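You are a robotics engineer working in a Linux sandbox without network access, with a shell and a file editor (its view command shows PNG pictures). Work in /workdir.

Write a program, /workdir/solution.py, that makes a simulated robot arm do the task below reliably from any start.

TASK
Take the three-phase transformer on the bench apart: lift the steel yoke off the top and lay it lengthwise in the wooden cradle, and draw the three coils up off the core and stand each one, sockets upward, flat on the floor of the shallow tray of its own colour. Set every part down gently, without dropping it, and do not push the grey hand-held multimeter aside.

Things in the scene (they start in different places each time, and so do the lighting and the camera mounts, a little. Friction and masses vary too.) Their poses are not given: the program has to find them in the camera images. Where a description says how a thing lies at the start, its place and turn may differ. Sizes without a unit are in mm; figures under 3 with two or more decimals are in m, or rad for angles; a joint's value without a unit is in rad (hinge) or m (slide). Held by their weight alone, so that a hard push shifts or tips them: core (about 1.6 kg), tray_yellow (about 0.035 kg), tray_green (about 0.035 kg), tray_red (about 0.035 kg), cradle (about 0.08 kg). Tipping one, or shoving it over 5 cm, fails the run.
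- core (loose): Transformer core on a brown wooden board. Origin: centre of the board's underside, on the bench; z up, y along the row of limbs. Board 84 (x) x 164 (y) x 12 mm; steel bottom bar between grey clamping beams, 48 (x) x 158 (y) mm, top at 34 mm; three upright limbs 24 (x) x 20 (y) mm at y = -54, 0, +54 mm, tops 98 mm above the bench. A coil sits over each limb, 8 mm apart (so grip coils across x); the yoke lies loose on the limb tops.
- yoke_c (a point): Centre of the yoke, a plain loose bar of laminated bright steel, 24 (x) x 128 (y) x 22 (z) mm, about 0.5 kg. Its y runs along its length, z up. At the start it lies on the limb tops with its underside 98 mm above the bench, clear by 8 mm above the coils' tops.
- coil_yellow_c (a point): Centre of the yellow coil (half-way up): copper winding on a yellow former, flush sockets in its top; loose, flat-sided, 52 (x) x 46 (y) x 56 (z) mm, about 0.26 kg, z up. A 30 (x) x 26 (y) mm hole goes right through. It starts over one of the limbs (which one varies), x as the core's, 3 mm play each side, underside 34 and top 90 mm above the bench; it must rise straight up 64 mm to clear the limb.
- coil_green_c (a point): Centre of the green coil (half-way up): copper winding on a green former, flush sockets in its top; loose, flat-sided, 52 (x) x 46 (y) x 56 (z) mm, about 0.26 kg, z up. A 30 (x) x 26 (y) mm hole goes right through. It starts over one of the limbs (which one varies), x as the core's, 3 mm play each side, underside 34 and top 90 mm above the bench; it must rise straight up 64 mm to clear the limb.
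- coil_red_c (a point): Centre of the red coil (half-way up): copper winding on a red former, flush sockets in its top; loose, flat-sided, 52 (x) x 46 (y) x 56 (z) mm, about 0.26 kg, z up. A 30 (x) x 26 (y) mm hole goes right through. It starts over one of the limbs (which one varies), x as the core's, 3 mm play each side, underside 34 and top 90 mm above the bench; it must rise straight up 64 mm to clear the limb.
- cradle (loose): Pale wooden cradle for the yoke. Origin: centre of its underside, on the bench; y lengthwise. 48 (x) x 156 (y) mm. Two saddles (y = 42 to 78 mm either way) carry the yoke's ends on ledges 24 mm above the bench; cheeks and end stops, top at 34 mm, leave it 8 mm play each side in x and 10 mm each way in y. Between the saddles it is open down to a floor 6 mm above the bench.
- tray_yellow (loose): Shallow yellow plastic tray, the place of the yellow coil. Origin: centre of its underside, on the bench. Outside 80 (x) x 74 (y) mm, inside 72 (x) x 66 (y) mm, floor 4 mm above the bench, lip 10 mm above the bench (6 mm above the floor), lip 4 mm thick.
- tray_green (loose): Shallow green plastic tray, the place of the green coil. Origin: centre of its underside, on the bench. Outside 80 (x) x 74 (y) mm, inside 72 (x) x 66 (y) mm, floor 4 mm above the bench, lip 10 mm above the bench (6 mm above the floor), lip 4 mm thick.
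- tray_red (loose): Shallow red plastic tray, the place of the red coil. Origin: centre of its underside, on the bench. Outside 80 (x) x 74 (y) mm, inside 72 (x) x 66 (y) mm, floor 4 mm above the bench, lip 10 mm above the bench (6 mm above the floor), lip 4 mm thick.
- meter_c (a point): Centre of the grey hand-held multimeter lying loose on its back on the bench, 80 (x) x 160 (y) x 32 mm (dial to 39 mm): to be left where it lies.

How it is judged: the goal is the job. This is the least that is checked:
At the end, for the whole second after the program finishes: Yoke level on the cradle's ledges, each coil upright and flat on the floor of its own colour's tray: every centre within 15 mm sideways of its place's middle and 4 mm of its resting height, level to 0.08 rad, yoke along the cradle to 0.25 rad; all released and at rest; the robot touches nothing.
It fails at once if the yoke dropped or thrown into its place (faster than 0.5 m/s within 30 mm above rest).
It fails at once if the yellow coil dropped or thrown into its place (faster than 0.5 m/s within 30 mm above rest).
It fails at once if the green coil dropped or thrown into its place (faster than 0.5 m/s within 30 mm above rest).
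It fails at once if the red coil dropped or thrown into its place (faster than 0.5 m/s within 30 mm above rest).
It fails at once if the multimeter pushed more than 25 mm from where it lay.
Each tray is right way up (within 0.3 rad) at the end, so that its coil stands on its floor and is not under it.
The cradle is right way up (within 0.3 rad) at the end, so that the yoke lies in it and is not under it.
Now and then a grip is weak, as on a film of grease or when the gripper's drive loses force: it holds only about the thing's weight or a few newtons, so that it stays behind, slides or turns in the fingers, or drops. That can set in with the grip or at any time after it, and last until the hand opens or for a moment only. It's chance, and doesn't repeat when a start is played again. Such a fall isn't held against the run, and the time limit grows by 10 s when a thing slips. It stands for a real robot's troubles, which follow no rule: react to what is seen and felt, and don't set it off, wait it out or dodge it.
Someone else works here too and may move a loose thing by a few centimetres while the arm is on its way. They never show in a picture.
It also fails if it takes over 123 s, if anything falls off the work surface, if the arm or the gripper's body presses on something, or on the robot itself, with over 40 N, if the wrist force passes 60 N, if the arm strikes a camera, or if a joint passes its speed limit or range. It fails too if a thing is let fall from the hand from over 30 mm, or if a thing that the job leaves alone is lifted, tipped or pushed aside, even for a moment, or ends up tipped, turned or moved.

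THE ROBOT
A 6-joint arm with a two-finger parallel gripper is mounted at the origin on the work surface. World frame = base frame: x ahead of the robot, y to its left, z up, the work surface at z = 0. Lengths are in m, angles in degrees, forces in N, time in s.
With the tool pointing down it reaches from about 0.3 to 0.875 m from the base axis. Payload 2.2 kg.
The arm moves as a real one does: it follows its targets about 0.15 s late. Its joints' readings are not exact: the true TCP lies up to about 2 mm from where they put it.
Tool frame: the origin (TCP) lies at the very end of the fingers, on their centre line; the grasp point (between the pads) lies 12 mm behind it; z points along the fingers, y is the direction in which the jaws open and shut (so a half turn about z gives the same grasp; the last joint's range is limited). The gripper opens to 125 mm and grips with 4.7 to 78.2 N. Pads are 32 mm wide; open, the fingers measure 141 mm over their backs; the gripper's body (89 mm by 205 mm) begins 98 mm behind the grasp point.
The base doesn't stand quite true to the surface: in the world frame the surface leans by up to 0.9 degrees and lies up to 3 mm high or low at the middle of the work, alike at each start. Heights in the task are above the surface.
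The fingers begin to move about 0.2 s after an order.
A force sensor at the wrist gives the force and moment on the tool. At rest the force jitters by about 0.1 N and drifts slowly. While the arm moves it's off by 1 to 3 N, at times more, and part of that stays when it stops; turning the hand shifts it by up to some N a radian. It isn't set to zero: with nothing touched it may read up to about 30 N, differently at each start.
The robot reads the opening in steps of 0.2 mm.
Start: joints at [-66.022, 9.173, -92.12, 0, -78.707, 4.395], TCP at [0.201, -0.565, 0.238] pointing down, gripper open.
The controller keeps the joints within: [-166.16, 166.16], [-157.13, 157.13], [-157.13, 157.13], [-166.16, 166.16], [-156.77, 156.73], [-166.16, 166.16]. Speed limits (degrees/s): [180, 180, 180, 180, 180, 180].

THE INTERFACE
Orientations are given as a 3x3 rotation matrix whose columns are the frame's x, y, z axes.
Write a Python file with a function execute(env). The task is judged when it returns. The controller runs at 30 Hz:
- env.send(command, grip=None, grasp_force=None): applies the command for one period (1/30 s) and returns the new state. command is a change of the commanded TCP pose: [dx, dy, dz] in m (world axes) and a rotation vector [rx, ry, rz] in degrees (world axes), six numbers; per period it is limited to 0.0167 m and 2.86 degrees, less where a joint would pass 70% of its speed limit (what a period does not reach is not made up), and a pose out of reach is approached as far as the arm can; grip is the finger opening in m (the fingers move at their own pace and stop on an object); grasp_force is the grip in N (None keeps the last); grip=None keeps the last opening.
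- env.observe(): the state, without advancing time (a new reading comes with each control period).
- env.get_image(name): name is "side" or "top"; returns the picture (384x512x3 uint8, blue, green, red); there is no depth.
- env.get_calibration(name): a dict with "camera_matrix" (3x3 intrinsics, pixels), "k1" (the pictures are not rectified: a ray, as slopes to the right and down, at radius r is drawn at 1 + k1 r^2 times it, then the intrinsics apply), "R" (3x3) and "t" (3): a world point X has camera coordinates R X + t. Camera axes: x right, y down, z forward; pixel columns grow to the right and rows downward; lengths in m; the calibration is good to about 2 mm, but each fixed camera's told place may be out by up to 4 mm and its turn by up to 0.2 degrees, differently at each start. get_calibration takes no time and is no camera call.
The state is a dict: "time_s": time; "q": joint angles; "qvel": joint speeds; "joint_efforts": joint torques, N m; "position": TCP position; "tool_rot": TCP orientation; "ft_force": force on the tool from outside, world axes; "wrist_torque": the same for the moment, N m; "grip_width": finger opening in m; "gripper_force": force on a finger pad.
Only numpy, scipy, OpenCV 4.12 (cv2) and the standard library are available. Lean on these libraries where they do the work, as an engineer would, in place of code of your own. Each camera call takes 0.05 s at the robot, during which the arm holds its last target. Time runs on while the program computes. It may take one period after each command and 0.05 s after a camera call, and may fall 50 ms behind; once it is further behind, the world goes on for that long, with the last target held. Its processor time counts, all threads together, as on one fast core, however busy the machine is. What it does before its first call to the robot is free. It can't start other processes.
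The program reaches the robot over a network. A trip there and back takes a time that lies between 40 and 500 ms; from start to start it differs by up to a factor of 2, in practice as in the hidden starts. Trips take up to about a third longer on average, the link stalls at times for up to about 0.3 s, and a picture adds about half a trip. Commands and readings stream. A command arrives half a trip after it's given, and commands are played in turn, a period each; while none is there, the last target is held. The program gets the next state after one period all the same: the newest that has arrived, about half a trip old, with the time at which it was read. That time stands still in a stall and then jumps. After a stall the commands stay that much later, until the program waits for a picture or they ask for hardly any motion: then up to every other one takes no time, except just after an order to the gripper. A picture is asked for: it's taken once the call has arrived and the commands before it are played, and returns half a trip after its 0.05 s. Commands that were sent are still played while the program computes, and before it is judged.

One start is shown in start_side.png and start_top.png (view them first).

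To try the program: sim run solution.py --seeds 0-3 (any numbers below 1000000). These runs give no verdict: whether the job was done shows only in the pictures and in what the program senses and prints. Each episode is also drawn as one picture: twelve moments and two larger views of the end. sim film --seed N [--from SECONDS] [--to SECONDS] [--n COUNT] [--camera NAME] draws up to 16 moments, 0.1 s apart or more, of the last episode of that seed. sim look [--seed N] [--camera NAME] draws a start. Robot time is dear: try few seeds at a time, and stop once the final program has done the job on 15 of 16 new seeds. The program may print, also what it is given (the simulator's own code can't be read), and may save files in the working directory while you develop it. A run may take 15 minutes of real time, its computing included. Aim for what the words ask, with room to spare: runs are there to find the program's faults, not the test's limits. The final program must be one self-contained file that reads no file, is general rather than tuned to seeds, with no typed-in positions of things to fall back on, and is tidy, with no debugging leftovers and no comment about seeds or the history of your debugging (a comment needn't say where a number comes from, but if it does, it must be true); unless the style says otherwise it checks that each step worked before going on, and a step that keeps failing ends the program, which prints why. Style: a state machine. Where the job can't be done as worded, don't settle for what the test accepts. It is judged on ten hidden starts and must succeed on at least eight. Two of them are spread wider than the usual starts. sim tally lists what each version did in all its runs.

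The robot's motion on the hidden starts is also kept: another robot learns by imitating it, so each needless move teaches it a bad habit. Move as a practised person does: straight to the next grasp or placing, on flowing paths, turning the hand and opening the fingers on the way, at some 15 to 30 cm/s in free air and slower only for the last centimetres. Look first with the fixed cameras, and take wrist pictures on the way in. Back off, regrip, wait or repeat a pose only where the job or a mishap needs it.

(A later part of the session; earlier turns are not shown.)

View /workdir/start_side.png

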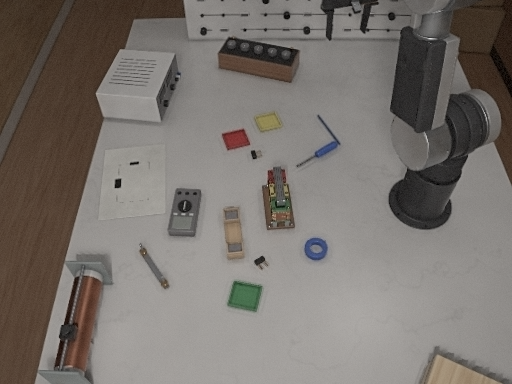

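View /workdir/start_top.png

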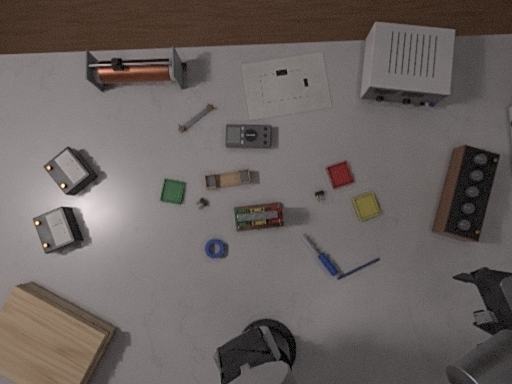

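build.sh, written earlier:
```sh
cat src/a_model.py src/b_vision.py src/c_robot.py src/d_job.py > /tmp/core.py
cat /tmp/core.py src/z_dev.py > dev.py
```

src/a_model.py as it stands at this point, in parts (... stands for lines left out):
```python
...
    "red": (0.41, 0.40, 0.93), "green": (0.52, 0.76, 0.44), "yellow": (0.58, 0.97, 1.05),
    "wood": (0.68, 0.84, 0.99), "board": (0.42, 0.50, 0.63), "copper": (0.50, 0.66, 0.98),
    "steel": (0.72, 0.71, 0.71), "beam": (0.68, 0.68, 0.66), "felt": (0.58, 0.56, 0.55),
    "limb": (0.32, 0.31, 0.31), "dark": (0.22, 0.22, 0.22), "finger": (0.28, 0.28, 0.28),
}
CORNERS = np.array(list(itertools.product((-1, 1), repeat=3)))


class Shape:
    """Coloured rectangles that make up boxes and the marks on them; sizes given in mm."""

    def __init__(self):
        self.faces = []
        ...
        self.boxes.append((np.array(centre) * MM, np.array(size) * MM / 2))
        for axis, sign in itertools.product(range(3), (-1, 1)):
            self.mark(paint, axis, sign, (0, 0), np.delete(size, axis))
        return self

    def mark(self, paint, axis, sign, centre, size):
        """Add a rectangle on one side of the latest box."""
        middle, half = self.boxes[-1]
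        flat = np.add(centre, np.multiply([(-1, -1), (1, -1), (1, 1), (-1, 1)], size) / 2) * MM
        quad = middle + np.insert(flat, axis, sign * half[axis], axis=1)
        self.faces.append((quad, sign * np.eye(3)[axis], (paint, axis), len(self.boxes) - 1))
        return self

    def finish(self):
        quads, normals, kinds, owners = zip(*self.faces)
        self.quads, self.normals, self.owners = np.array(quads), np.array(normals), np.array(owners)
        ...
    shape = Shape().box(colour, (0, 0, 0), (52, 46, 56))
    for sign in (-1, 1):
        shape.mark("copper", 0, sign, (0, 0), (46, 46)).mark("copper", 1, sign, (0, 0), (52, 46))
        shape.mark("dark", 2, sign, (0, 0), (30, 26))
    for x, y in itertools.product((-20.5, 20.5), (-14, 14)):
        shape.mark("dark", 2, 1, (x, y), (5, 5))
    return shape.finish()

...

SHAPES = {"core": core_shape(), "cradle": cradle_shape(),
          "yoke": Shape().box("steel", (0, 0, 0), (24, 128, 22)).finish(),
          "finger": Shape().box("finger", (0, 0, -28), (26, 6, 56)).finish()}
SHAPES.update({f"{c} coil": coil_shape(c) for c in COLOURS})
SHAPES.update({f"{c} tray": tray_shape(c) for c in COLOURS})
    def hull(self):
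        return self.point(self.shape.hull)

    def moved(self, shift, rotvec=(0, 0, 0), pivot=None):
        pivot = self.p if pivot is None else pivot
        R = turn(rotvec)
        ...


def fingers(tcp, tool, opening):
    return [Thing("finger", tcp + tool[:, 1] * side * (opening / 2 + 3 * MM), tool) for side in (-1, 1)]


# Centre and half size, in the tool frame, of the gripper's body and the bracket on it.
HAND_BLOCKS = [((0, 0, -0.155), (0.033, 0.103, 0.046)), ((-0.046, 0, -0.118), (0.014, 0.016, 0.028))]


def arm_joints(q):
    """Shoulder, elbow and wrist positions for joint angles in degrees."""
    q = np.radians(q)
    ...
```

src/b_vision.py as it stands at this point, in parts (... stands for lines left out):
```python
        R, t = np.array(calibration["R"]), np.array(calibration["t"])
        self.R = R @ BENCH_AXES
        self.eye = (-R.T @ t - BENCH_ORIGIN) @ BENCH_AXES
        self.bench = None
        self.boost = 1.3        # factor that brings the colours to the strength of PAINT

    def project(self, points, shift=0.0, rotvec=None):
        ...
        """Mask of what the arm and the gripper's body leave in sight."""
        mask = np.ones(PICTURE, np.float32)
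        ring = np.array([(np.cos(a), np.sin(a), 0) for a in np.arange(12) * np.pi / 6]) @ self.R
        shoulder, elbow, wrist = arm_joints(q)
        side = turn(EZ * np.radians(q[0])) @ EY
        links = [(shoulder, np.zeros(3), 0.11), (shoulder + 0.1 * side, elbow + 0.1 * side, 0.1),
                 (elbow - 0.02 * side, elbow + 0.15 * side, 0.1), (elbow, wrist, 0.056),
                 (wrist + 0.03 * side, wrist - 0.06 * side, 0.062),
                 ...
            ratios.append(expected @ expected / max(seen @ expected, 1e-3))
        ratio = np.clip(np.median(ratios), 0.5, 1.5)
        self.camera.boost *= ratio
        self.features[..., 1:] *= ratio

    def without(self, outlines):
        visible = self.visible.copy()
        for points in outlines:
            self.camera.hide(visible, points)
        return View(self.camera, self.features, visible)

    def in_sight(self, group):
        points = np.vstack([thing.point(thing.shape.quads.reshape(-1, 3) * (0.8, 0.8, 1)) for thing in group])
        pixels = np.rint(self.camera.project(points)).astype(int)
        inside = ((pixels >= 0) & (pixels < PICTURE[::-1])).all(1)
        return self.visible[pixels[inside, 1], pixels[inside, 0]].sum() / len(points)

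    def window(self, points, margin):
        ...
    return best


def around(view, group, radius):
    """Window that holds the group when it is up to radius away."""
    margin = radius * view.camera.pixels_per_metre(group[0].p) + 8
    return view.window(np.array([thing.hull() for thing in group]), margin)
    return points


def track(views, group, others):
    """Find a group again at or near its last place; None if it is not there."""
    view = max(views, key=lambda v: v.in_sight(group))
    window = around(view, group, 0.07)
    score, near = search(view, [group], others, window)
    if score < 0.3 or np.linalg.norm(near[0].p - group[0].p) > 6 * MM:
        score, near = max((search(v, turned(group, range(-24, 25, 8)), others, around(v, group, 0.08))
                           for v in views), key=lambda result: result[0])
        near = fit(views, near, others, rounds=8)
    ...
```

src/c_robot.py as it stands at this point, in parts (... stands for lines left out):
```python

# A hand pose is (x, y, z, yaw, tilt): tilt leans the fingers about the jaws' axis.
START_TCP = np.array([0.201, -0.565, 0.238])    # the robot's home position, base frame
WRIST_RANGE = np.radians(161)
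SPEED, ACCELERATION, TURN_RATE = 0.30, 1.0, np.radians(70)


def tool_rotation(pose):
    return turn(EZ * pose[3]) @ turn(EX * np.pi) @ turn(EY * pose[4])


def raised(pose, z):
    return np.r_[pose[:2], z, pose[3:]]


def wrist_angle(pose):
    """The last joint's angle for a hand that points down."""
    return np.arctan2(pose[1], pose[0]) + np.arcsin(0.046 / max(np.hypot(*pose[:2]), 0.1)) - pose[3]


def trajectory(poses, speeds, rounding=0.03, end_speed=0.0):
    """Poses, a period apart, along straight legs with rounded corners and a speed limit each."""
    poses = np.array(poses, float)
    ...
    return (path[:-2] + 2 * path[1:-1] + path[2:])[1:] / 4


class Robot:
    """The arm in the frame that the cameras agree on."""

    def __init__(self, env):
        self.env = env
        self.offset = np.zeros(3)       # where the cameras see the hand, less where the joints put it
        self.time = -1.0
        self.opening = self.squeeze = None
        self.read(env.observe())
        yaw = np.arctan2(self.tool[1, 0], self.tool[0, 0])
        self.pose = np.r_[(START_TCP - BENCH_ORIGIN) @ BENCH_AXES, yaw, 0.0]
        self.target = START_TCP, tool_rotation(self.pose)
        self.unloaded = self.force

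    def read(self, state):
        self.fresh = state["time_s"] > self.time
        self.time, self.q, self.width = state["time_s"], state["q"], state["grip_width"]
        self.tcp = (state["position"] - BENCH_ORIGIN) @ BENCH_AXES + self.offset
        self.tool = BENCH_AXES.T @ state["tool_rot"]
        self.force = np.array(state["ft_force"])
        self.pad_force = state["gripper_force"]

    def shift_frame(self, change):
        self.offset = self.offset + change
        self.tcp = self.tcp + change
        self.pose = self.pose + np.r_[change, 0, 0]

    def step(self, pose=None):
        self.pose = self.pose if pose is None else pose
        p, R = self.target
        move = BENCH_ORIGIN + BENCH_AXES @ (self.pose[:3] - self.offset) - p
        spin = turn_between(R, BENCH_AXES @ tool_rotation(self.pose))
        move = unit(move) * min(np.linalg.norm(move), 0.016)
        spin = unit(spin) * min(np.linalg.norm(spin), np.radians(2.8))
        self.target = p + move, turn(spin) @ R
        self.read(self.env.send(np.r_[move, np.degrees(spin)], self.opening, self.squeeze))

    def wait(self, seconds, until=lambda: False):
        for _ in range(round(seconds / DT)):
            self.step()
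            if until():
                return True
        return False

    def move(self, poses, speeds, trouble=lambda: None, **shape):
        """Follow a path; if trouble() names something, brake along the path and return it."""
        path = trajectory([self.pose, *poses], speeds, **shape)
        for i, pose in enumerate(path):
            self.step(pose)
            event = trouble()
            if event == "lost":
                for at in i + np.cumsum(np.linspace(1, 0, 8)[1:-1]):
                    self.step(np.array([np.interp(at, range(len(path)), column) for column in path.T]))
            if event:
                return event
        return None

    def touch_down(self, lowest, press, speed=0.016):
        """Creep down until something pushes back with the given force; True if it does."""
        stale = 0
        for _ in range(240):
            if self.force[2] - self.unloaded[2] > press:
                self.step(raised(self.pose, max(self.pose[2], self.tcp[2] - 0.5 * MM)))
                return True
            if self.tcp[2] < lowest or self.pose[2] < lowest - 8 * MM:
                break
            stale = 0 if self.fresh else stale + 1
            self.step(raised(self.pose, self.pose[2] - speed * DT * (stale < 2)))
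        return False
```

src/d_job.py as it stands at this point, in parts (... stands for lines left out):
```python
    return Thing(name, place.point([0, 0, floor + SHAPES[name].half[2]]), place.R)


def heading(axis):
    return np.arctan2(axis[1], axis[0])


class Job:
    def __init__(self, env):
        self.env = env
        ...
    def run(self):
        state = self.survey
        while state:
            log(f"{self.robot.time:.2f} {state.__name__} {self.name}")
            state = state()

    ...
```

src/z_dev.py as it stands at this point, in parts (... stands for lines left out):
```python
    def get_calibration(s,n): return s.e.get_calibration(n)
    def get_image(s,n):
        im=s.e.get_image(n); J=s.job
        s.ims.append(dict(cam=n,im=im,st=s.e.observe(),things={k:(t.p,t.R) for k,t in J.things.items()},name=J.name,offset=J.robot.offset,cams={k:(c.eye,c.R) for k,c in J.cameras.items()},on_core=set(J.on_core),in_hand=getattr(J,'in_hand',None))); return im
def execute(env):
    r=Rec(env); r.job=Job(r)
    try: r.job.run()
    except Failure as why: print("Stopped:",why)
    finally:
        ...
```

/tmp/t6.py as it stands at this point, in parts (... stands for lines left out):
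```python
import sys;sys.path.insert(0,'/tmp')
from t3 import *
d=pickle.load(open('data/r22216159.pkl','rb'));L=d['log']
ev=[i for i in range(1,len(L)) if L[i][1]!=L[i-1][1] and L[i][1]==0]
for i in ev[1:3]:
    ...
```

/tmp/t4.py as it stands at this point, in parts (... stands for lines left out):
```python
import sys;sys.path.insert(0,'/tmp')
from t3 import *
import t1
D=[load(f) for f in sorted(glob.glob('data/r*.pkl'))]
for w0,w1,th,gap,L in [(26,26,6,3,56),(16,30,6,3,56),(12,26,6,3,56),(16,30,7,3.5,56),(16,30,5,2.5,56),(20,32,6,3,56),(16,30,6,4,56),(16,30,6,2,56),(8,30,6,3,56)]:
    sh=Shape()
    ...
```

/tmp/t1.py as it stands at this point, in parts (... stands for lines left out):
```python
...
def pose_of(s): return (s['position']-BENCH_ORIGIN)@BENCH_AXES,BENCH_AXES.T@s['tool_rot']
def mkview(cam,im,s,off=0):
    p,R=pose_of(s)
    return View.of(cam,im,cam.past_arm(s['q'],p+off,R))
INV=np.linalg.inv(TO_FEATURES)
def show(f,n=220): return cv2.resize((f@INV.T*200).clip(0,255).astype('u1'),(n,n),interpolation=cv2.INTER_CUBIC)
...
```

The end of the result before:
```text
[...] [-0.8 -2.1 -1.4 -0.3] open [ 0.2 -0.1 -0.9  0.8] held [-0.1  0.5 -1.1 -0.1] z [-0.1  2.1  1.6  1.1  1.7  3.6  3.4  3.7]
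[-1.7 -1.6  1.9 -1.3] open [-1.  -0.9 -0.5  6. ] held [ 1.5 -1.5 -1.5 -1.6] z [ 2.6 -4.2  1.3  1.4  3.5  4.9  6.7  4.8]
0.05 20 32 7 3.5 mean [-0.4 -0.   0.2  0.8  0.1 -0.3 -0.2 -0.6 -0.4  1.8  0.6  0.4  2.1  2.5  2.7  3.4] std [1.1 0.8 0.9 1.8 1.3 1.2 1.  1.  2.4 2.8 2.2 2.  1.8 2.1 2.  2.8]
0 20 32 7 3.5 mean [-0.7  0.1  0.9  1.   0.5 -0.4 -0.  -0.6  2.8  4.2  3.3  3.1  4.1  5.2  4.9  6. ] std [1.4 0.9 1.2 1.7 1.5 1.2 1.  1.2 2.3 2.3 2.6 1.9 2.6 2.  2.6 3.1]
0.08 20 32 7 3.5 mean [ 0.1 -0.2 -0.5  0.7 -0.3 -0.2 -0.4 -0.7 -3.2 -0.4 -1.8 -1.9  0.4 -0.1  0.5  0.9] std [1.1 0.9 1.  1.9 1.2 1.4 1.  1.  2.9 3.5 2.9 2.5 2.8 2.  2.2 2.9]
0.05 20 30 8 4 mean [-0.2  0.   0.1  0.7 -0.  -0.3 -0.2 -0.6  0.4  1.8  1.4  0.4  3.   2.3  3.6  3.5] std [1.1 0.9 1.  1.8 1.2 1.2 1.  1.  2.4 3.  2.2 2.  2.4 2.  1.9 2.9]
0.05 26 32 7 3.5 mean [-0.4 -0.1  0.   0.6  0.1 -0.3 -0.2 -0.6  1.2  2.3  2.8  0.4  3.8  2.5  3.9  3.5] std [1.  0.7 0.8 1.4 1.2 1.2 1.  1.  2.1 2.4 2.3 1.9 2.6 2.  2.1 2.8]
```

```bash
cd /workdir; python3 - <<'E'
s=open('src/a_model.py').read()
s=s.replace('''"finger": Shape().box("finger", (0, 0, -28), (26, 6, 56)).finish()}''','''"finger": Shape().box("finger", (0, 0, -5), (24, 7, 10))
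                           .box("finger", (0, 0, -33), (32, 7, 46)).finish()}''')
s=s.replace("opening / 2 + 3 * MM","opening / 2 + 3.5 * MM")
s=s.replace('shape.mark("dark", 2, sign, (0, 0), (30, 26))','shape.mark("hole", 2, sign, (0, 0), (30, 26))').replace('shape.mark("dark", 2, 1, (x, y), (5, 5))','shape.mark("socket", 2, 1, (x, y), (5, 5))')
s=s.replace('''"limb": (0.32, 0.31, 0.31), "dark": (0.22, 0.22, 0.22), "finger": (0.28, 0.28, 0.28),''','''"limb": (0.32, 0.31, 0.31), "finger": (0.28, 0.28, 0.28),
    "hole": (0.25, 0.28, 0.33), "socket": (0.15, 0.15, 0.15),''')
s=s.replace("[((0, 0, -0.155), (0.033, 0.103, 0.046)), ((-0.046, 0, -0.118), (0.014, 0.016, 0.028))]","[((0, 0, -0.155), (0.033, 0.103, 0.045)), ((-0.046, 0, -0.124), (0.014, 0.016, 0.028))]")
s=s.replace('''    def moved(self, shift''','''    def bottom(self):
        return self.hull()[:, 2].min()

    def top(self):
        return self.hull()[:, 2].max()

    def holds(self, points, margin):
        """Whether any of the points is inside one of the thing's boxes, grown by a margin."""
        gaps = np.abs(self.local(points)[:, None] - self.shape.centres) - self.shape.halves
        return bool((gaps.max(-1) < margin).any())

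    def moved(self, shift''')
a=s.index('def arm_joints')
s=s[:a]+'''SHOULDER = np.array([0, 0, 0.347])
UPPER_ARM, FOREARM, HAND, WRIST_OFFSET = 0.404, 0.544, 0.401, 0.046


def elbow_and_wrist(q):
    base = turn(EZ * q[0])
    elbow = SHOULDER + base @ turn(EY * q[1]) @ EZ * UPPER_ARM
    return elbow, elbow + base @ turn(EY * (q[1] - q[2])) @ EZ * FOREARM


def joint_angles(tcp, tool):
    """Inverse kinematics, elbow up, good to about a degree."""
    wrist_axis = np.cross(EZ, unit(tcp * (1, 1, 0)))
    for _ in range(3):
        x, y, z = tcp - HAND * tool[:, 2] + WRIST_OFFSET * wrist_axis - SHOULDER
        cosine = (x * x + y * y + z * z - UPPER_ARM ** 2 - FOREARM ** 2) / (2 * UPPER_ARM * FOREARM)
        bend = np.arccos(np.clip(cosine, -1, 1))
        swing = np.arctan2(y, x)
        lean = np.arctan2(np.hypot(x, y), z) - np.arctan2(FOREARM * np.sin(bend), UPPER_ARM + FOREARM * cosine)
        forearm = turn(EZ * swing) @ turn(EY * (lean + bend))
        rest = forearm.T @ tool * (-1, -1, 1)
        roll = np.arctan2(rest[1, 2], rest[0, 2])
        wrist_axis = forearm @ turn(EZ * roll) @ EY
    return np.array([swing, lean, -bend, roll, -angle(rest[:, 2], EZ), np.arctan2(rest[2, 1], -rest[2, 0])])

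'''
open('src/a_model.py','w').write(s)

s=open('src/b_vision.py').read()
s=s.replace('''        shoulder, elbow, wrist = arm_joints(q)
        side = turn(EZ * np.radians(q[0])) @ EY
        links = [(shoulder, np.zeros(3), 0.11), (shoulder + 0.1''','''        elbow, wrist = elbow_and_wrist(q)
        side = turn(EZ * q[0]) @ EY
        links = [(SHOULDER, np.zeros(3), 0.11), (SHOULDER + 0.1''')
s=s.replace('''    def in_sight(self, group):
        points = np.vstack([thing.point(thing.shape.quads.reshape(-1, 3) * (0.8, 0.8, 1)) for thing in group])
''','''    def in_sight(self, group):
        return self.share_seen(np.vstack([thing.point(thing.shape.lattice) for thing in group]))

    def share_seen(self, points):
''')
s=s.replace("        self.bench = None\n","        self.bench = None       # picture of the bare bench\n        self.first = None       # features of the first picture\n")
s=s.replace('''        self.features[..., 1:] *= ratio
''','''        self.features[..., 1:] *= ratio
        self.camera.first = self.features
''')
s+='''

def stands_out(views, part, others):
    """How much better the pictures fit with the part drawn than without, per pixel of it."""
    gain = area = 0.0
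    for view in views:
        patch = Patch(view, [part], others)
        gain -= patch.misfit([part])
        area += patch.mask.sum()
        gain += patch.misfit([part.moved(-EZ * 100)])
    return gain / max(area, 1)


def locate(views, name, others, centre, radius):
    """Find a part that may lie any way up; return it and how clearly it shows."""
    if name == "yoke":
        tilts, yaws = [EX * a for a in (0, -20, 20, -45, 45)], range(0, 180, 8)
    else:
        tilts, yaws = [EY * a for a in (0, 30, 60, 90)], range(0, 180, 15)
    span = np.arange(-radius, radius, 4 * MM)
    lowest = SHAPES[name].half.min()
    grid = np.stack(np.meshgrid(centre[0] + span, centre[1] + span, lowest + np.arange(15) * 7 * MM),
                    -1).reshape(-1, 3)
    scale = np.array([1.0, 2.0, 2.0], np.float32)
    maps = []
    for view in views:
        window = view.window(grid[::97], 40)
        seen, visible = view.crop(window)
        light = cv2.medianBlur(cv2.convertScaleAbs(seen[..., 0], alpha=128), 61) / np.float32(128)
        seen = seen / np.maximum(light, 0.6)[..., None]
        drawn = shade(draw(view.camera, others, window, 2), palette(others), 2)
        first = View(view.camera, view.camera.first, visible).crop(window)[0]
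        news = np.minimum(*((((seen - old) * scale) ** 2).sum(-1) for old in (drawn, first)))
        seen = seen * scale
        layers = np.dstack([seen, np.ones_like(visible)]) * visible[..., None]
        pixels = np.rint(view.camera.project(grid) - window[0]).astype(int)
        maps.append((layers, (news - 0.5 * (seen ** 2).sum(-1)) * visible, pixels))

    trials = []
    for tilt, yaw in itertools.product(tilts, np.radians(yaws)):
        part = Thing(name, np.r_[centre[:2], 0.04], turn(EZ * yaw) @ turn(np.radians(tilt)))
        total = np.where(grid[:, 2] < part.p[2] - part.bottom() - 8 * MM, -np.inf, 0)
        for view, (layers, base, pixels) in zip(views, maps):
            own = view.window(part.hull(), 1)
            labels = draw(view.camera, [part], own, 2)
            mask = outline(labels, [part], 0, 2)
            colour = shade(labels, palette([part]), 2) * scale * mask[..., None]
            template = np.dstack([colour, -0.5 * (colour ** 2).sum(-1)])
            score = cv2.matchTemplate(layers, template, cv2.TM_CCORR) + cv2.matchTemplate(base, mask, cv2.TM_CCORR)
            x, y = (pixels - np.rint(view.camera.project(part.p) - own[0]).astype(int)).T
            total += score[np.clip(y, 0, score.shape[0] - 1), np.clip(x, 0, score.shape[1] - 1)]
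        trials.append((total.max(), Thing(name, grid[total.argmax()], part.R)))
    trials.sort(key=lambda trial: -trial[0])
    score, best = trials[0]

    patches = [Patch(view, [best], others) for view in views]

    def best_fit(guesses):
        fits = [fit(views, [guess], others, FREE, rounds=8) for guess in guesses]
        return min(fits, key=lambda group: sum(patch.misfit(group) for patch in patches))[0]

    best = best_fit([part for _, part in trials[:4]])
    if name == "yoke":
        # The bar looks alike on all four sides: call its upper side the top.
        across = unit(np.cross(best.R[:, 1], EZ))
        return Thing(name, best.p, np.c_[across, best.R[:, 1], np.cross(across, best.R[:, 1])]), score
    return best_fit([Thing(name, best.p, best.R @ turn(EZ * a * np.pi / 2) @ turn(EX * b * np.pi))
                     for a, b in itertools.product((0, 1), repeat=2)]), score
'''
open('src/b_vision.py','w').write(s)
s=open('src/a_model.py').read()
s=s.replace('''        return self


def core_shape''','''        self.lattice = (high + low) / 2 + LATTICE * self.half
        return self


def core_shape''').replace('''

class Shape''','''
LATTICE = np.array(list(itertools.product((-1, -0.5, 0, 0.5, 1), repeat=3)))


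class Shape''')
open('src/a_model.py','w').write(s)

s=open('src/c_robot.py').read()
a=s.index('def wrist_angle');b=s.index('def trajectory')
s=s[:a]+'''def reachable(a, b):
    """Whether the arm can go straight from one hand pose to another."""
    q = np.degrees([joint_angles(pose[:3], tool_rotation(pose)) for pose in np.linspace(a, b, 6)])
    return bool((q > JOINT_LOW).all() and (q < JOINT_HIGH).all() and np.abs(np.diff(q, axis=0)).max() < 90)


'''+s[b:]
s=s.replace("WRIST_RANGE = np.radians(161)\n",'''JOINT_LOW = (-100, -90, -153, -150, -150, -162)  # degrees; short of the stops and of a stretched arm
JOINT_HIGH = (100, 90, -20, 150, -20, 162)
''')
a=s.index('class Robot')
s=s[:a]+'''class Robot:
    """The arm, in the frame that the cameras agree on."""

    def __init__(self, env):
        self.env = env
        self.offset = np.zeros(3)   # where the cameras see the hand, less where the joints put it
        self.droop = np.zeros(3)    # following error that is still to be worked off
        self.time = -1.0
        self.opening = self.squeeze = None
        self.read(env.observe())
        self.pose = np.r_[(START_TCP - BENCH_ORIGIN) @ BENCH_AXES, heading(self.tool[:, 0]), 0.0]
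        self.target = START_TCP, tool_rotation(self.pose)
        self.unloaded = self.force

    def read(self, state):
        self.fresh = state["time_s"] > self.time
        self.time, self.q, self.width = state["time_s"], np.radians(state["q"]), state["grip_width"]
        self.tcp = (state["position"] - BENCH_ORIGIN) @ BENCH_AXES + self.offset
        self.tool = BENCH_AXES.T @ state["tool_rot"]
        self.force = np.array(state["ft_force"])
        self.pad_force = state["gripper_force"]

    def load(self):
        return self.force - self.unloaded

    def picture(self, name):
        """Return a picture and where the TCP was when it was taken."""
        then, there = self.time, self.tcp
        image = self.env.get_image(name)
        self.read(self.env.observe())
        share = min(PICTURE_AGE / max(self.time - then, DT), 1) ** 1.5     # the arm is braking
        return image, self.tcp + (there - self.tcp) * share

    def shift_frame(self, change):
        self.offset = self.offset + change
        self.tcp = self.tcp + change
        self.pose = self.pose + np.r_[change, 0, 0]

    def step(self, pose=None):
        self.pose = self.pose if pose is None else pose
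        p, R = self.target[0] + 0.05 * self.droop, self.target[1]
        self.droop = 0.95 * self.droop
        move = BENCH_ORIGIN + BENCH_AXES @ (self.pose[:3] - self.offset) - p
        spin = turn_between(R, BENCH_AXES @ tool_rotation(self.pose))
        move = unit(move) * min(np.linalg.norm(move), 0.016)
        spin = unit(spin) * min(np.linalg.norm(spin), np.radians(2.8))
        self.target = p + move, turn(spin) @ R
        self.read(self.env.send(np.r_[move, np.degrees(spin)], self.opening, self.squeeze))

    def wait(self, seconds, until=lambda: False):
        for _ in range(round(seconds / DT)):
            self.step()
            if until():
                return True
        return False

    def catch_up(self):
        """Make up for motion that the controller has left out at a joint's speed limit."""
        def behind():
            return (np.linalg.norm((self.tcp - self.pose[:3]) * (1, 1, 0.3)) > 6 * MM
                    or np.linalg.norm(turn_between(self.tool, tool_rotation(self.pose))) > 0.04)

        for _ in range(3):
            if not behind() or self.wait(0.5, lambda: not behind()):
                return
            self.target = BENCH_ORIGIN + BENCH_AXES @ (self.tcp - self.offset), BENCH_AXES @ self.tool
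            self.wait(0.5)
        raise Failure("the arm does not get to where it is sent")

    def move(self, poses, speeds, trouble=lambda: None, **shape):
        """Follow a path until trouble() names an event, which is returned."""
        path = trajectory([self.pose, *poses], speeds, **shape)
        for i, pose in enumerate(path):
            self.step(pose)
            event = trouble()
            if event == "bump":
                self.yield_to_contact()
            elif event:
                for at in i + np.cumsum(np.linspace(1, 0, 8)[1:-1]):
                    self.step(np.array([np.interp(at, range(len(path)), column) for column in path.T]))
            if event:
                return event
        return None

    def yield_to_contact(self):
        """Take the target back to where the hand has been stopped."""
        self.step(np.r_[self.tcp, self.pose[3:]])

    def creep_down(self, expected, lowest, press):
        """Sink slowly until something pushes back with the given force; True if it does."""
        stale = 0
        for _ in range(400):
            if self.load()[2] > press:
                self.step(raised(self.pose, max(self.pose[2], self.tcp[2] - MM)))
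                return True
            if self.tcp[2] < lowest + MM:
                break
            stale = 0 if self.fresh else stale + 1
            speed = CREEP if self.pose[2] > expected - MM else CREEP / 2
            self.step(raised(self.pose, max(self.pose[2] - speed * DT * (stale < 2), lowest - MM)))
        return False
'''
s=s.replace("SPEED, ACCELERATION, TURN_RATE = 0.30, 1.0, np.radians(70)\n","SPEED, CREEP, ACCELERATION, TURN_RATE = 0.30, 0.016, 1.0, np.radians(70)\nPICTURE_AGE = 0.06      # how much older a picture is than the state that comes with it\n")
s=s.replace("def raised(","def heading(axis):\n    return np.arctan2(axis[1], axis[0])\n\n\ndef raised(")
open('src/c_robot.py','w').write(s)
E
cat > src/d_job.py <<'E'


# ---------------------------------------------------------------- planning

PLACE_OF = {"yoke": "cradle", **{f"{c} coil": f"{c} tray" for c in COLOURS}}
CLUTTER = 45 * MM       # everything else in the work area is lower, the multimeter included
SLACK = 22 * MM         # room under a carried part, in case it slides down in the fingers
ROUNDING = 30 * MM


def resting(name, place):
    """A part at rest in the middle of its place."""
    floor = CRADLE_LEDGE if name == "yoke" else TRAY_FLOOR
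    return Thing(name, place.point([0, 0, floor + SHAPES[name].half[2]]), place.R)


def in_place(part, place):
    """Whether a part is the right way up inside the cheeks or the lip of its place."""
    inside = np.array((20, 74) if part.name == "yoke" else (36, 33)) * MM
    return ((np.abs(place.local(part.hull()[::2])[:, :2]) < inside + 2 * MM).all()
            and angle(part.R[:, 2], EZ) < 0.1 and abs(part.p[2] - resting(part.name, place).p[2]) < 5 * MM)


def hand_fits(pose, opening, others):
    """Whether the open hand can come straight down to a pose."""
    tool = tool_rotation(pose)
    tips = np.vstack([finger.point(finger.shape.lattice) for finger in fingers(pose[:3], tool, opening)])
    body = np.vstack([pose[:3] + (centre + LATTICE * half) @ tool.T for centre, half in HAND_BLOCKS])
    points = np.vstack([tips, tips + 0.04 * EZ, body])
    return body[:, 2].min() > CLUTTER and not any(
        thing.holds(points, MM) for thing in others if np.linalg.norm(thing.p - pose[:3]) < 0.3)


def transit(start, end, hang, radius, others):
    """Corner poses of a way up, over and down for a load that hangs below the TCP."""
    points = np.linspace(start[:3], end[:3], 20) * (1, 1, 0)
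    need = np.full(len(points), CLUTTER)
    for thing in others:
        low, high = (f((thing.hull() - thing.p) @ turn(EZ * heading(thing.R[:, 0])), axis=0)[:2]
                     for f in (np.min, np.max))
        local = ((points - thing.p) @ turn(EZ * heading(thing.R[:, 0])))[:, :2]
        over = np.linalg.norm(local - np.clip(local, low, high), axis=1) < radius
        need[over] = np.maximum(need[over], thing.top())
    need += hang + SLACK
    heights = np.array([need[0] + ROUNDING, max(need[-1], end[2]) + ROUNDING])
    if start[2] > need[0]:
        heights[0] = start[2]
    heights += max((need - np.linspace(*heights, len(need))).max(), 0)
    return [raised(start, heights[0]), raised(end, heights[1]), end]


class Plan:
    """One way to take a part and put it down: jaw axis, hand poses, and the part's final pose."""

    def __init__(self, part, goal, axis, sign, tilt, opening):
        self.axis, self.opening, self.goal = axis, opening, goal
        self.width = 2 * part.shape.half[axis]
        self.key = axis, sign, round(tilt, 1)
        jaw = sign * part.R[:, axis]
        self.pick = np.r_[part.p, heading(jaw) + np.pi / 2, tilt]
        tool = tool_rotation(self.pick)
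        self.pick[:3] += tool[:, 2] * (7 if part.name == "yoke" else 4) * MM
        self.in_hand = (part.p - self.pick[:3]) @ tool, tool.T @ part.R
        self.aim(goal)

    def aim(self, goal, near_yaw=0.0):
        self.goal = goal
        tool = goal.R @ self.in_hand[1].T
        yaw = heading(tool[:, 1]) + np.pi / 2
        level = tool_rotation([0, 0, 0, yaw, 0])
        self.place = np.r_[goal.p, nearest_turn(yaw, near_yaw),
                           np.arctan2(tool[:, 2] @ level[:, 0], tool[:, 2] @ level[:, 2])]
        self.place[:3] -= tool_rotation(self.place) @ self.in_hand[0]

    def part_at(self, tcp, tool):
        return Thing(self.goal.name, tcp + tool @ self.in_hand[0], tool @ self.in_hand[1])

    def hang(self, pose):
        return pose[2] - self.part_at(pose[:3], tool_rotation(pose)).bottom()


def nearest_turn(yaw, near):
    return yaw + np.round((near - yaw) / (2 * np.pi)) * 2 * np.pi


def plan_move(part, place, others, pose, seated, avoid):
    """The least turning of the hand that brings a part into its place, or nearer to upright."""
    home = resting(part.name, place)
    axes = [0] if seated or part.name == "yoke" else [k for k in (0, 1) if abs(part.R[2, k]) < 0.5]
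    if not axes:
        axes = [int(abs(part.R[2, 1]) < abs(part.R[2, 0]))]
    options = []
    for axis, sign in itertools.product(axes, (1, -1)):
        level = tool_rotation([0, 0, 0, heading(sign * part.R[:, axis]) + np.pi / 2, 0])
        lean = np.arctan2(-part.R[:, 2] @ level[:, 0], part.R[2, 2])    # about the jaws' axis
        if abs(lean) > 2.1:
            # Upside down: a quarter turn first, on the spot.
            moves = []
            for way in (1, -1):
                goal = part.moved(0, level[:, 1] * (way * np.pi / 2 - lean))
                moves.append((-way * np.pi / 4, [(0, goal.moved(EZ * (part.bottom() - goal.bottom())))]))
        else:
            spins = [(0, 0), (0, 180)]
            if part.name != "yoke":
                spins += [(2, a + b) for a in (0, 180) for b in (-8, 8)] + [(3, 90), (3, 270)]
            goals = [(cost, home.moved(0, EZ * np.radians(spin))) for cost, spin in spins]
            moves = [(lean, goals)] if abs(lean) < 0.5 else [(lean * share, goals) for share in (0.5, 0.4, 0.6)]
        opening = 0.095 if seated else 2 * part.shape.half[axis] + 0.026
        for tilt, goals in moves:
            for cost, goal in goals:
                options.append((cost, axis, sign, tilt, opening, goal))

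    ranked = []
    for cost, axis, sign, tilt, opening, goal in options:
        plan = Plan(part, goal, axis, sign, tilt, opening)
        for laps in itertools.product((0, 1, -1), repeat=2):
            pick = nearest_turn(plan.pick[3], pose[3]) + 2 * np.pi * laps[0]
            put = nearest_turn(plan.place[3], pick) + 2 * np.pi * laps[1]
            if max(abs(pick - pose[3]), abs(put - pick)) < 5:
                effort = abs(pick - pose[3]) + abs(put - pick) + abs(tilt) + abs(plan.place[4])
                ranked.append((cost + effort + 20 * (plan.key in avoid), pick, put, plan))
    for _, pick, put, plan in sorted(ranked, key=lambda entry: entry[0]):
        plan.pick[3], plan.place[3] = pick, put
        over = raised(plan.pick, 0.16)
        if (reachable(raised(pose, 0.16), over) and reachable(over, raised(plan.place, 0.16))
                and (seated or (reachable(plan.pick, plan.place) and hand_fits(plan.pick, plan.opening, others)
                                and hand_fits(plan.place, plan.width + 0.02, others)))):
            return plan
    raise Failure(f"the hand has no way to take the {part.name} where it lies")


# ---------------------------------------------------------------- the job

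GRIP_FORCE = 20.0
MOST_TRIES = 6


class Job:
    """The state machine. Each state is a method that returns the next one."""

    def __init__(self, env):
        self.robot = Robot(env)
        self.cameras = {name: Camera(env.get_calibration(name)) for name in ("top", "side")}
        self.things = {}
        # seated (on the core), loose (elsewhere), held, astray (to be looked for), placed, confirmed
        self.status = dict.fromkeys(PLACE_OF, "seated")
        self.tries = dict.fromkeys(PLACE_OF, 0)
        self.avoid = set()      # grasps of the present part that met an obstacle
        self.hand_sightings = 0
        self.name = self.plan = self.width = self.sag = None

    def run(self):
        state = self.survey
        while state:
            log(f"{self.robot.time:.2f} {state.__name__} {self.name}")
            state = state()

    # -- helpers

    def parts(self, *status):
        return [name for name in PLACE_OF if self.status[name] in status]

    def others(self, *names):
        unknown = self.parts("held", "astray")
        return [thing for name, thing in self.things.items() if name not in names and name not in unknown]

    def setback(self, why, status="astray"):
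        """Note that a step has failed for the present part."""
        print(f"{self.name}: {why}")
        self.status[self.name] = status
        self.tries[self.name] += 1
        if self.tries[self.name] >= MOST_TRIES:
            raise Failure(f"the {self.name} keeps failing: {why}")

    def in_hand(self, tcp):
        """The part in the hand, if any, and the fingers."""
        held = [self.plan.part_at(tcp, self.robot.tool)] if self.parts("held") else []
        return held + fingers(tcp, self.robot.tool, self.robot.width)

    def past_hand(self, view, tcp):
        *held, left, right = self.in_hand(tcp)
        outlines = [finger.point(CORNERS * (0.02, 0.007, 0.056) - EZ * 0.053) for finger in (left, right)]
        return view.without(outlines + [part.point(part.shape.hull + CORNERS * 4 * MM) for part in held])

    def prospect(self, name, pose):
        """What a camera would have in sight with the hand at a pose."""
        camera, tool = self.cameras[name], tool_rotation(pose)
        return View(camera, None, camera.past_arm(joint_angles(pose[:3], tool), pose[:3], tool))

    def look(self, name):
        """Take a picture; return it with the hand masked, with the hand left in, and the TCP."""
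        robot, camera = self.robot, self.cameras[name]
        image, tcp = robot.picture(name)
        view = View.of(camera, image, camera.past_arm(robot.q, tcp, robot.tool))
        return self.past_hand(view, tcp), view, tcp

    def look_both(self):
        return [self.look(name)[0] for name in self.cameras]

    def follow(self, names, side):
        """Update things that someone may have moved; return how far they were, or None if unseen."""
        group, others = [self.things[name] for name in names], self.others(*names)
        found = track([side], group, others) if side.in_sight(group) > 0.5 else None
        if found is None or (side.in_sight(found) < 0.7 and np.linalg.norm(found[0].p - group[0].p) > 4 * MM):
            found = track([side, self.look("top")[0]], group, others)
        if found is None:
            return None
        shift = np.linalg.norm(found[0].p - group[0].p)
        log("   follow", names[0], round(side.in_sight(group), 2), (found[0].p - group[0].p) * 1e3, np.degrees(turn_between(group[0].R, found[0].R))[2:])
        if shift > 2.5 * MM or angle(found[0].R[:, 0], group[0].R[:, 0]) > 0.06:
            self.things.update(zip(names, found))
        return shift

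    def align_hand(self, view, tcp):
        """Correct the hand's place across the side camera's view from where it shows."""
        group = self.in_hand(tcp)
        across = unit(view.camera.R[0] * (1, 1, 0))
        moves = np.array([np.r_[across, 0, 0, 0], np.r_[EZ, 0, 0, 0]]) * 2 * MM
        miss = (fit([view], group, self.others(), moves, rounds=5)[0].p - group[0].p) @ across
        limit = 3 * MM if self.hand_sightings else 8 * MM
        self.hand_sightings += 1
        log("   hand", round(miss * 1e3, 1), self.robot.offset * 1e3)
        self.robot.shift_frame(across * np.clip(miss, -limit, limit) / min(self.hand_sightings + 0.15, 4))

    def review(self, views):
        """Confirm the placed parts that the pictures show well, or mark them astray."""
        for name in self.parts("placed"):
            names = [PLACE_OF[name], name]
            group, others = [self.things[n] for n in names], self.others(*names)
            clear = [view for view in views if view.in_sight(group) > 0.8]
            if not clear:
                continue
            place, part = track(clear, group, others) or group
            part, = fit(clear, [part], others + [place])
            place, = fit(clear, [place], others + [part], rounds=2)
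            self.things.update(zip(names, (place, part)))
            evidence = stands_out(clear, part, others + [place])
            log("   review", name, len(clear), place.local(part.p) * 1e3, round(evidence, 2), in_place(part, place))
            self.status[name] = "confirmed" if in_place(part, place) and evidence > 0.1 else "astray"

    def go(self, end, hang=0.0, radius=0.06, lift_off=False, trouble=lambda: None):
        """Go up, over and down to a pose."""
        robot = self.robot
        poses = transit(robot.pose, end, hang, radius, self.others())
        speeds = [0.16 if hang else SPEED] + [SPEED if robot.pose[4] == end[4] == 0 else SPEED / 2] * 2
        if lift_off:
            # A gentle start keeps the hand from swinging sideways against the limb.
            poses, speeds = [raised(robot.pose, robot.pose[2] + 9 * MM)] + poses, [0.035] + speeds
        return robot.move(poses, speeds, trouble, rounding=ROUNDING if hang else 1.5 * ROUNDING)

    def stand_clear(self, clear):
        """Go to the nearest pose from which clear(views) rates the cameras' sight as good."""
        start = self.robot.pose
        poses = [np.r_[start[:2], max(start[2], 0.16), start[3], 0]]
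        for swing in (-0.3, 0.3, -0.5, 0.5, -0.75, 0.75, -1.1, 1.1):
            p = turn(EZ * swing) @ unit(start[:3] * (1, 1, 0)) * np.clip(np.hypot(*start[:2]), 0.45, 0.6)
            if abs(heading(p)) < 1.25:
                poses.append(np.r_[p[:2], 0.19, start[3] + swing, 0])
        best = (-1.0, poses[0])
        for pose in poses:
            rating = clear([self.prospect(name, pose) for name in self.cameras])
            if rating > best[0] and reachable(poses[0], pose):
                best = (rating, pose)
            if best[0] >= 1:
                break
        lift = raised(start, poses[0][2])
        self.robot.move([lift, best[1]], [SPEED] * 2, rounding=1.5 * ROUNDING)

    def let_go(self):
        robot = self.robot
        held = robot.width
        robot.opening = min(held + 0.024, 0.125)
        if not robot.wait(1.5, lambda: robot.width > min(held + 3 * MM, 0.12)):
            raise Failure("the gripper does not open")

    def carrying_trouble(self):
        if self.robot.width < self.width - 8 * MM:
            return "lost"
        return "bump" if np.linalg.norm(self.robot.load()) > 20 else None

    # -- states

    def survey(self):
        self.things = survey(*(self.look(name)[1] for name in ("top", "side")))
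        return self.choose

    def choose(self):
        waiting = self.parts("astray") or self.parts("loose") or self.parts("seated")
        if not waiting:
            return self.inspect if self.parts("placed") else None
        name = min(waiting, key=lambda n: -1 if n == "yoke" else
                   np.linalg.norm(self.things[n].p - self.things[PLACE_OF[n]].p))
        if name != self.name:
            self.name, self.avoid = name, set()
        return self.find if self.status[name] == "astray" else self.approach

    def make_plan(self):
        self.plan = plan_move(self.things[self.name], self.things[PLACE_OF[self.name]], self.others(self.name),
                              self.robot.pose, self.status[self.name] == "seated", self.avoid)

    def approach(self):
        """Come over the part, and look once more from there."""
        robot, seated = self.robot, self.status[self.name] == "seated"
        self.make_plan()
        open_above = robot.pose[2] + 0.035 if robot.pose[2] < LIMB_TOP else 0

        def open_on_the_way():
            if robot.tcp[2] > open_above:
                robot.opening = self.plan.opening

        top = max(self.things[self.name].top(), LIMB_TOP if seated else CLUTTER)
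        self.go(raised(self.plan.pick, top + 0.03), trouble=open_on_the_way)
        robot.opening = self.plan.opening
        side, with_hand, tcp = self.look("side")
        if seated:
            shift = self.follow(["core", *self.parts("seated")], side)
            if shift is None:
                self.setback("the transformer is not where it was", "seated")
                return self.regain
            self.align_hand(with_hand, tcp)
            if shift > 2.5 * MM:
                self.make_plan()
        robot.catch_up()
        return self.grasp

    def grasp(self):
        robot, plan = self.robot, self.plan
        robot.unloaded = robot.force
        seated = self.status[self.name] == "seated"
        stop = plan.pick[2] if seated else max(plan.pick[2], CLUTTER)
        blocked = robot.move([raised(plan.pick, robot.pose[2] - 0.01), raised(plan.pick, stop)],
                             [0.15, 0.15 if seated else 0.05],
                             lambda: "bump" if robot.load()[2] > 8 else None, rounding=0.01)
        if blocked or (not seated and robot.creep_down(0, plan.pick[2], 5)):
            self.avoid |= {(plan.axis, sign, round(s * plan.pick[4], 1)) for sign, s in ((plan.key[1], 1), (-plan.key[1], -1))}
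            self.setback("the fingers met something on the way down", "seated" if seated else "astray")
            return self.choose

        robot.opening, robot.squeeze = 0.0, GRIP_FORCE
        robot.step()
        # The fingers take a moment to start: time for a picture of what was put down before.
        placed = [self.things[name] for name in self.parts("placed")]
        sights = {name: max([self.prospect(name, robot.pose).in_sight([part]) for part in placed] + [0])
                  for name in self.cameras}
        best = max(sights, key=sights.get)
        views = [self.look(best)[0]] if sights[best] > 0.9 else []
        robot.wait(0.1 if views else 0.25)
        robot.unloaded, droop = robot.force, robot.tcp - robot.pose[:3]
        self.review(views)
        firm = robot.wait(1.2, lambda: robot.pad_force > 0.6 * GRIP_FORCE)
        robot.step()
        self.width = robot.width
        log("   grip", robot.width, robot.pad_force, robot.load(), droop * 1e3)
        if not firm or abs(self.width - plan.width) > (3 if seated else 7) * MM:
            self.setback(f"no proper grip ({self.width / MM:.0f} mm, {robot.pad_force:.0f} N)")
            robot.opening = plan.opening
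            robot.wait(1.5, lambda: robot.width > plan.opening - 5 * MM)
            return self.choose

        jaw = robot.tool[:, 1]
        for _ in range(20):     # give way if the part is being pressed against its limb
            if abs(robot.load() @ jaw) < 5:
                break
            robot.step(robot.pose + np.r_[jaw * np.sign(robot.load() @ jaw) * 0.25 * MM, 0, 0])
        robot.droop = np.clip(droop, -2 * MM, 2 * MM)
        self.status[self.name] = "held"
        return self.carry

    def carry(self):
        """Lift the part, take it over its place, and look at both."""
        robot, plan = self.robot, self.plan
        hang = max(plan.hang(pose) for pose in np.linspace(plan.pick, plan.place, 3))
        radius = np.linalg.norm(plan.goal.shape.half[:2]) + 0.01
        event = self.go(raised(plan.place, plan.place[2] + 0.05), hang, radius, True, self.carrying_trouble)
        if event:
            return self.drop if event == "lost" else self.put_back
        side, with_hand, tcp = self.look("side")
        if not self.aim(side):
            self.setback(f"the {PLACE_OF[self.name]} is not where it was", "held")
            return self.regain
        self.align_hand(with_hand, tcp)
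        part, *pair = self.in_hand(tcp)
        slips = np.array([np.r_[EZ * 2 * MM, 0, 0, 0], np.r_[0, 0, 0, robot.tool[:, 1] * 0.07]])
        seen, = fit([with_hand], [part], self.others() + pair, slips, rounds=6, pull=0.5)
        self.sag = part.bottom() - seen.bottom()
        log("   sag", round(self.sag * 1e3, 1), (seen.p - part.p) * 1e3)
        robot.catch_up()
        return self.set_down

    def aim(self, side):
        """Aim the plan at where the part's place is now; False if that is not seen."""
        before = self.things[PLACE_OF[self.name]]
        if not in_place(self.plan.goal, before):
            return True
        if self.follow([before.name], side) is None:
            return False
        self.retarget(before)
        return True

    def retarget(self, before):
        plan, after = self.plan, self.things[before.name]
        goal, yaw = plan.goal, plan.place[3]
        spin = turn_between(before.R, after.R)
        spin[2] = (spin[2] + np.pi / 2) % np.pi - np.pi / 2
        for share in (1, 0.5, 0):
            plan.aim(goal.moved(after.p - before.p, spin * share), yaw)
            if not spin.any() or reachable(self.robot.pose, plan.place):
                break

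    def set_down(self):
        robot, plan = self.robot, self.plan
        z = plan.place[2]
        early = 4 * MM if self.sag < 7 * MM else min(self.sag + 8 * MM, 0.04)
        level = np.linalg.norm(plan.place[:2] - robot.pose[:2]) > 0.04
        corner = raised(plan.place, robot.pose[2] - (0 if level else 0.01))

        def trouble():
            return "bump" if robot.load()[2] > 5 else self.carrying_trouble()

        if robot.move([corner, raised(plan.place, z + early)], [0.15, 0.12], trouble,
                      rounding=0.01, end_speed=CREEP) == "lost":
            return self.drop
        robot.creep_down(z, z - 8 * MM, 2.5)
        high = robot.tcp[2] - z
        log("   touch", (robot.tcp - plan.place[:3]) * 1e3, robot.load())
        if self.carrying_trouble() == "lost":
            return self.drop
        if high > 3.5 * MM:
            # It has either met the rim or shifted in the fingers.
            aimed = plan.place
            if self.aim(self.look("side")[0]) and np.linalg.norm(plan.place[:2] - aimed[:2]) > 4 * MM:
                self.setback("its place has moved", "held")
                robot.move([raised(robot.pose, robot.tcp[2] + 0.03)], [0.12])
                return self.set_down
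            robot.squeeze = 5.0
            robot.wait(0.3)
            robot.creep_down(z, z - MM, 14)
            log("   seat", (robot.tcp - plan.place[:3]) * 1e3, robot.load())
        self.let_go()
        self.things[self.name] = plan.goal
        plain = plan.pick[4] == 0 and abs(high) < 5 * MM
        self.status[self.name] = "placed" if plain else "astray"
        return self.choose

    def inspect(self):
        """Raise the hand and check what has not been seen in its place yet."""
        groups = [[self.things[PLACE_OF[name]], self.things[name]] for name in self.parts("placed")]
        self.stand_clear(lambda views: min(max(view.in_sight(group) for view in views) for group in groups) / 0.9)
        self.review(self.look_both())
        for name in self.parts("placed"):
            self.status[name] = "astray"
        return self.choose

    # -- states for mishaps

    def drop(self):
        """The fingers have closed on nothing: see whether the part has stayed on the core."""
        robot, name = self.robot, self.name
        self.setback("it has slipped out of the fingers")
        robot.opening = self.plan.opening
        was = self.things[name]
        if np.linalg.norm(robot.tcp[:2] - was.p[:2]) > 0.02:
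            self.things[name] = Thing(name, robot.tcp, was.R)
        elif self.seat_of(was):
            robot.move([raised(robot.pose, max(robot.pose[2], was.top() + 0.06))], [SPEED])
            side, others = self.look("side")[0], self.others()
            part, = fit([side], [was], others)
            evidence = stands_out([side], part, others)
            log("   stayed", (part.p - was.p) * 1e3, evidence)
            if side.in_sight([was]) > 0.7 and self.seat_of(part) and evidence > 0.3:
                self.things[name], self.status[name] = part, "seated"
        return self.choose

    def seat_of(self, part):
        """The seat on the core that a part is in, or None."""
        for y in [0.0] if part.name == "yoke" else LIMB_Y:
            seat = on_core(part.name, self.things["core"], y)
            if (np.linalg.norm(part.p - seat.p) < 6 * MM and angle(part.R[:, 2], EZ) < 0.2
                    and abs(part.R[:, 0] @ seat.R[:, 0]) > 0.98):
                return seat
        return None

    def put_back(self):
        """The carried part has caught on something: set it down there and start over."""
        robot = self.robot
        robot.creep_down(0, self.plan.hang(robot.pose), 2.5)
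        self.things[self.name] = self.plan.part_at(robot.tcp, robot.tool)
        self.let_go()
        self.setback("it caught on something")
        return self.choose

    def regain(self):
        """Get the arm out of the cameras' way and look for the core or the place again."""
        held = self.status[self.name] == "held"
        names = [PLACE_OF[self.name]] if held else ["core", *self.parts("seated")]
        group = [self.things[name] for name in names]
        self.stand_clear(self.sight_of(group[0].p))
        found = track(self.look_both(), group, self.others(*names), 0.15)
        if found is None:
            raise Failure(f"the {names[0]} cannot be found")
        self.things.update(zip(names, found))
        if held:
            self.retarget(group[0])
        return self.carry if held else self.approach

    @staticmethod
    def sight_of(centre):
        points = np.r_[centre[:2], 0.03] + LATTICE * (0.07, 0.07, 0.03)
        return lambda views: min(view.share_seen(points) for view in views) / 0.95

    def find(self):
        """Look for a part with both cameras, whichever way it lies."""
        name, centre = self.name, self.things[self.name].p
        self.stand_clear(self.sight_of(centre))
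        views = self.look_both()
        for names in [PLACE_OF[name]], ["core", *self.parts("seated")]:
            group = [self.things[n] for n in names]
            found = track(views, group, self.others(*names))
            if found and np.linalg.norm(found[0].p - group[0].p) > 4 * MM:
                self.things.update(zip(names, found))
        for radius in 0.16, 0.35:
            part, score = locate(views, name, self.others(), centre, radius)
            log("   found", part.p * 1e3, part.R[2] * 10, score, stands_out(views, part, self.others()))
            if score > 2:
                break
        else:
            raise Failure(f"the {name} cannot be found")
        self.things[name] = part
        if min(view.in_sight([part]) for view in views) < 0.7 and np.linalg.norm(part.p - centre) > 0.04:
            self.setback("it is partly hidden")
            return self.find
        if angle(part.R[:, 2], EZ) < 0.12:
            self.things[name] = part = Thing(name, part.p, turn(EZ * heading(part.R[:, 0])))
        if self.seat_of(part):
            self.things[name] = Thing(name, np.r_[part.p[:2], self.seat_of(part).p[2]], part.R)
            self.status[name] = "seated"
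        elif in_place(part, self.things[PLACE_OF[name]]):
            self.status[name] = "confirmed"
        else:
            self.things[name] = part.moved(-EZ * part.bottom() * (part.bottom() < 3 * MM))
            self.setback("it is not in its place", "loose")
        return self.choose


def execute(env):
    try:
        Job(env).run()
        print("Done: the yoke is in the cradle and the coils are in their trays.")
    except Failure as why:
        print("Stopped:", why)
E
python3 - <<'E'
s=open('/workdir/src/b_vision.py').read()
s=s.replace("def track(views, group, others):","def track(views, group, others, radius=0.08):").replace("around(view, group, 0.07)\n    score, near","around(view, group, radius)\n    score, near").replace("around(v, group, 0.08)","around(v, group, radius)")
s=s.replace("gain += patch.misfit([part.moved(-EZ * 100)])","gain += patch.misfit([part.moved(view.camera.R[0])])     # moved out of the patch")
open('/workdir/src/b_vision.py','w').write(s)
s=open('/workdir/src/z_dev.py').read()
s=s.replace("on_core=set(J.on_core),in_hand=getattr(J,'in_hand',None)","status=dict(J.status),in_hand=J.plan and J.plan.in_hand")
s=s.replace("    try: r.job.run()","    try: r.job.run(); print('DONE',r.job.status)")
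open('/workdir/src/z_dev.py','w').write(s)
E
sh build.sh; sed -i "s/cam.past_arm(s\['q'\]/cam.past_arm(np.radians(s['q'])/" /tmp/t1.py
cat > /tmp/t8.py <<'E'
import sys;sys.path.insert(0,'/tmp')
from t3 import *
d=load('data/r22216159.pkl')
print(np.abs([np.degrees(joint_angles(*pose_of(l[3])))-l[3]['q'] for l in d['log']]).max(0))
T=d['ims'][2]['T'];t=time.time()
for n in PLACE_OF:
    p=plan_move(T[n],T[PLACE_OF[n]],[],np.r_[.2,-.565,.238,-1.23,0],True,set());print(p.pick*100,p.place*100,time.time()-t)
for f in sorted(glob.glob('data/r*.pkl'))[:4]:
  d=load(f);E=d['ims'][-2:];T=E[0]['T'];V=[e['view'] for e in E]
  for n in PLACE_OF:
    t=time.time();g,o=split(T,[n]);p,sc=locate(V,n,o,T[n].p,.16)
    print(n,[round(v.in_sight(g),1) for v in V],(p.p-T[n].p)*1e3,p.R[2]*10,round(sc,1),round(stands_out(V,p,o),2),round(time.time()-t,2))
E
OMP_NUM_THREADS=1 python3 /tmp/t8.py
```

```text
[0.5 0.6 0.5 0.5 0.3 0.6]
[  52.5   -4.5   10.2 -218.     0. ] [  65.   -27.     2.8 -168.4   -0. ] 0.0029647350311279297
[  49.4   -8.9    5.8 -218.     0. ] [  41.    32.9    2.8 -191.8   -0. ] 0.0074310302734375
[  55.6   -0.     5.8 -218.     0. ] [  62.    21.4    2.8 -144.2   -0. ] 0.011817455291748047
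[  52.5   -4.5    5.8 -218.     0. ] [  32.8  -35.2    2.8 -200.7   -0. ] 0.01615309715270996
yoke [np.float32(1.0), np.float32(1.0)] [3.9 0.  4.3] [0.  1.6 9.9] 124.3 2.69 1.57
yellow coil [np.float32(0.5), np.float32(1.0)] [2.1 3.6 0.2] [ 1.6  0.3 -9.9] 60.6 2.12 0.8
green coil [np.float32(1.0), np.float32(1.0)] [ 2.1 -1.7  2.1] [-0.3 -0.3 10. ] 138.4 2.42 0.78
red coil [np.float32(1.0), np.float32(1.0)] [ 3.3  2.1 -0. ] [-0.4 -0.6 10. ] 51.6 1.63 0.88
yoke [np.float32(1.0), np.float32(0.8)] [ 3.4  0.6 -1.6] [ 0.   0.6 10. ] 60.2 3.37 1.54
yellow coil [np.float32(1.0), np.float32(1.0)] [2.4 1.2 0. ] [ 0.5  0.3 10. ] 110.6 3.09 0.84
green coil [np.float32(1.0), np.float32(1.0)] [2.7 0.9 6.5] [-1.3  1.2  9.8] 140.7 2.56 0.8
red coil [np.float32(1.0), np.float32(0.0)] [ 0.1 -7.   8.9] [-2.2  0.5  9.7] 35.7 3.15 0.94
yoke [np.float32(0.5), np.float32(1.0)] [ 5.7  6.6 21. ] [-0.  -7.1  7. ] 159.8 1.82 1.64
yellow coil [np.float32(0.9), np.float32(1.0)] [-2.9  1.6  0.4] [ 0.6 -1.1  9.9] 143.5 2.68 0.93
green coil [np.float32(1.0), np.float32(0.0)] [-5.6 12.6 68.5] [ 0.9 -2.   9.8] 14.0 2.46 0.83
red coil [np.float32(1.0), np.float32(1.0)] [ 2.3  9.7 11.8] [-0.7  3.4  9.4] 137.4 2.45 0.83
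yoke [np.float32(1.0), np.float32(0.0)] [ 4.6  1.3 12.8] [-0.  -7.3  6.8] 34.4 3.36 1.44
yellow coil [np.float32(1.0), np.float32(1.0)] [ 2.4 -1.6 -0.3] [ 0.3 -0.2 10. ] 119.4 2.42 0.75
green coil [np.float32(1.0), np.float32(0.0)] [ 1.9 -0.6 29.1] [-1.6  0.6  9.9] 38.0 5.41 0.93
red coil [np.float32(1.0), np.float32(1.0)] [1.5 4.8 4.9] [-0.2  1.7  9.9] 121.6 3.44 0.82
```

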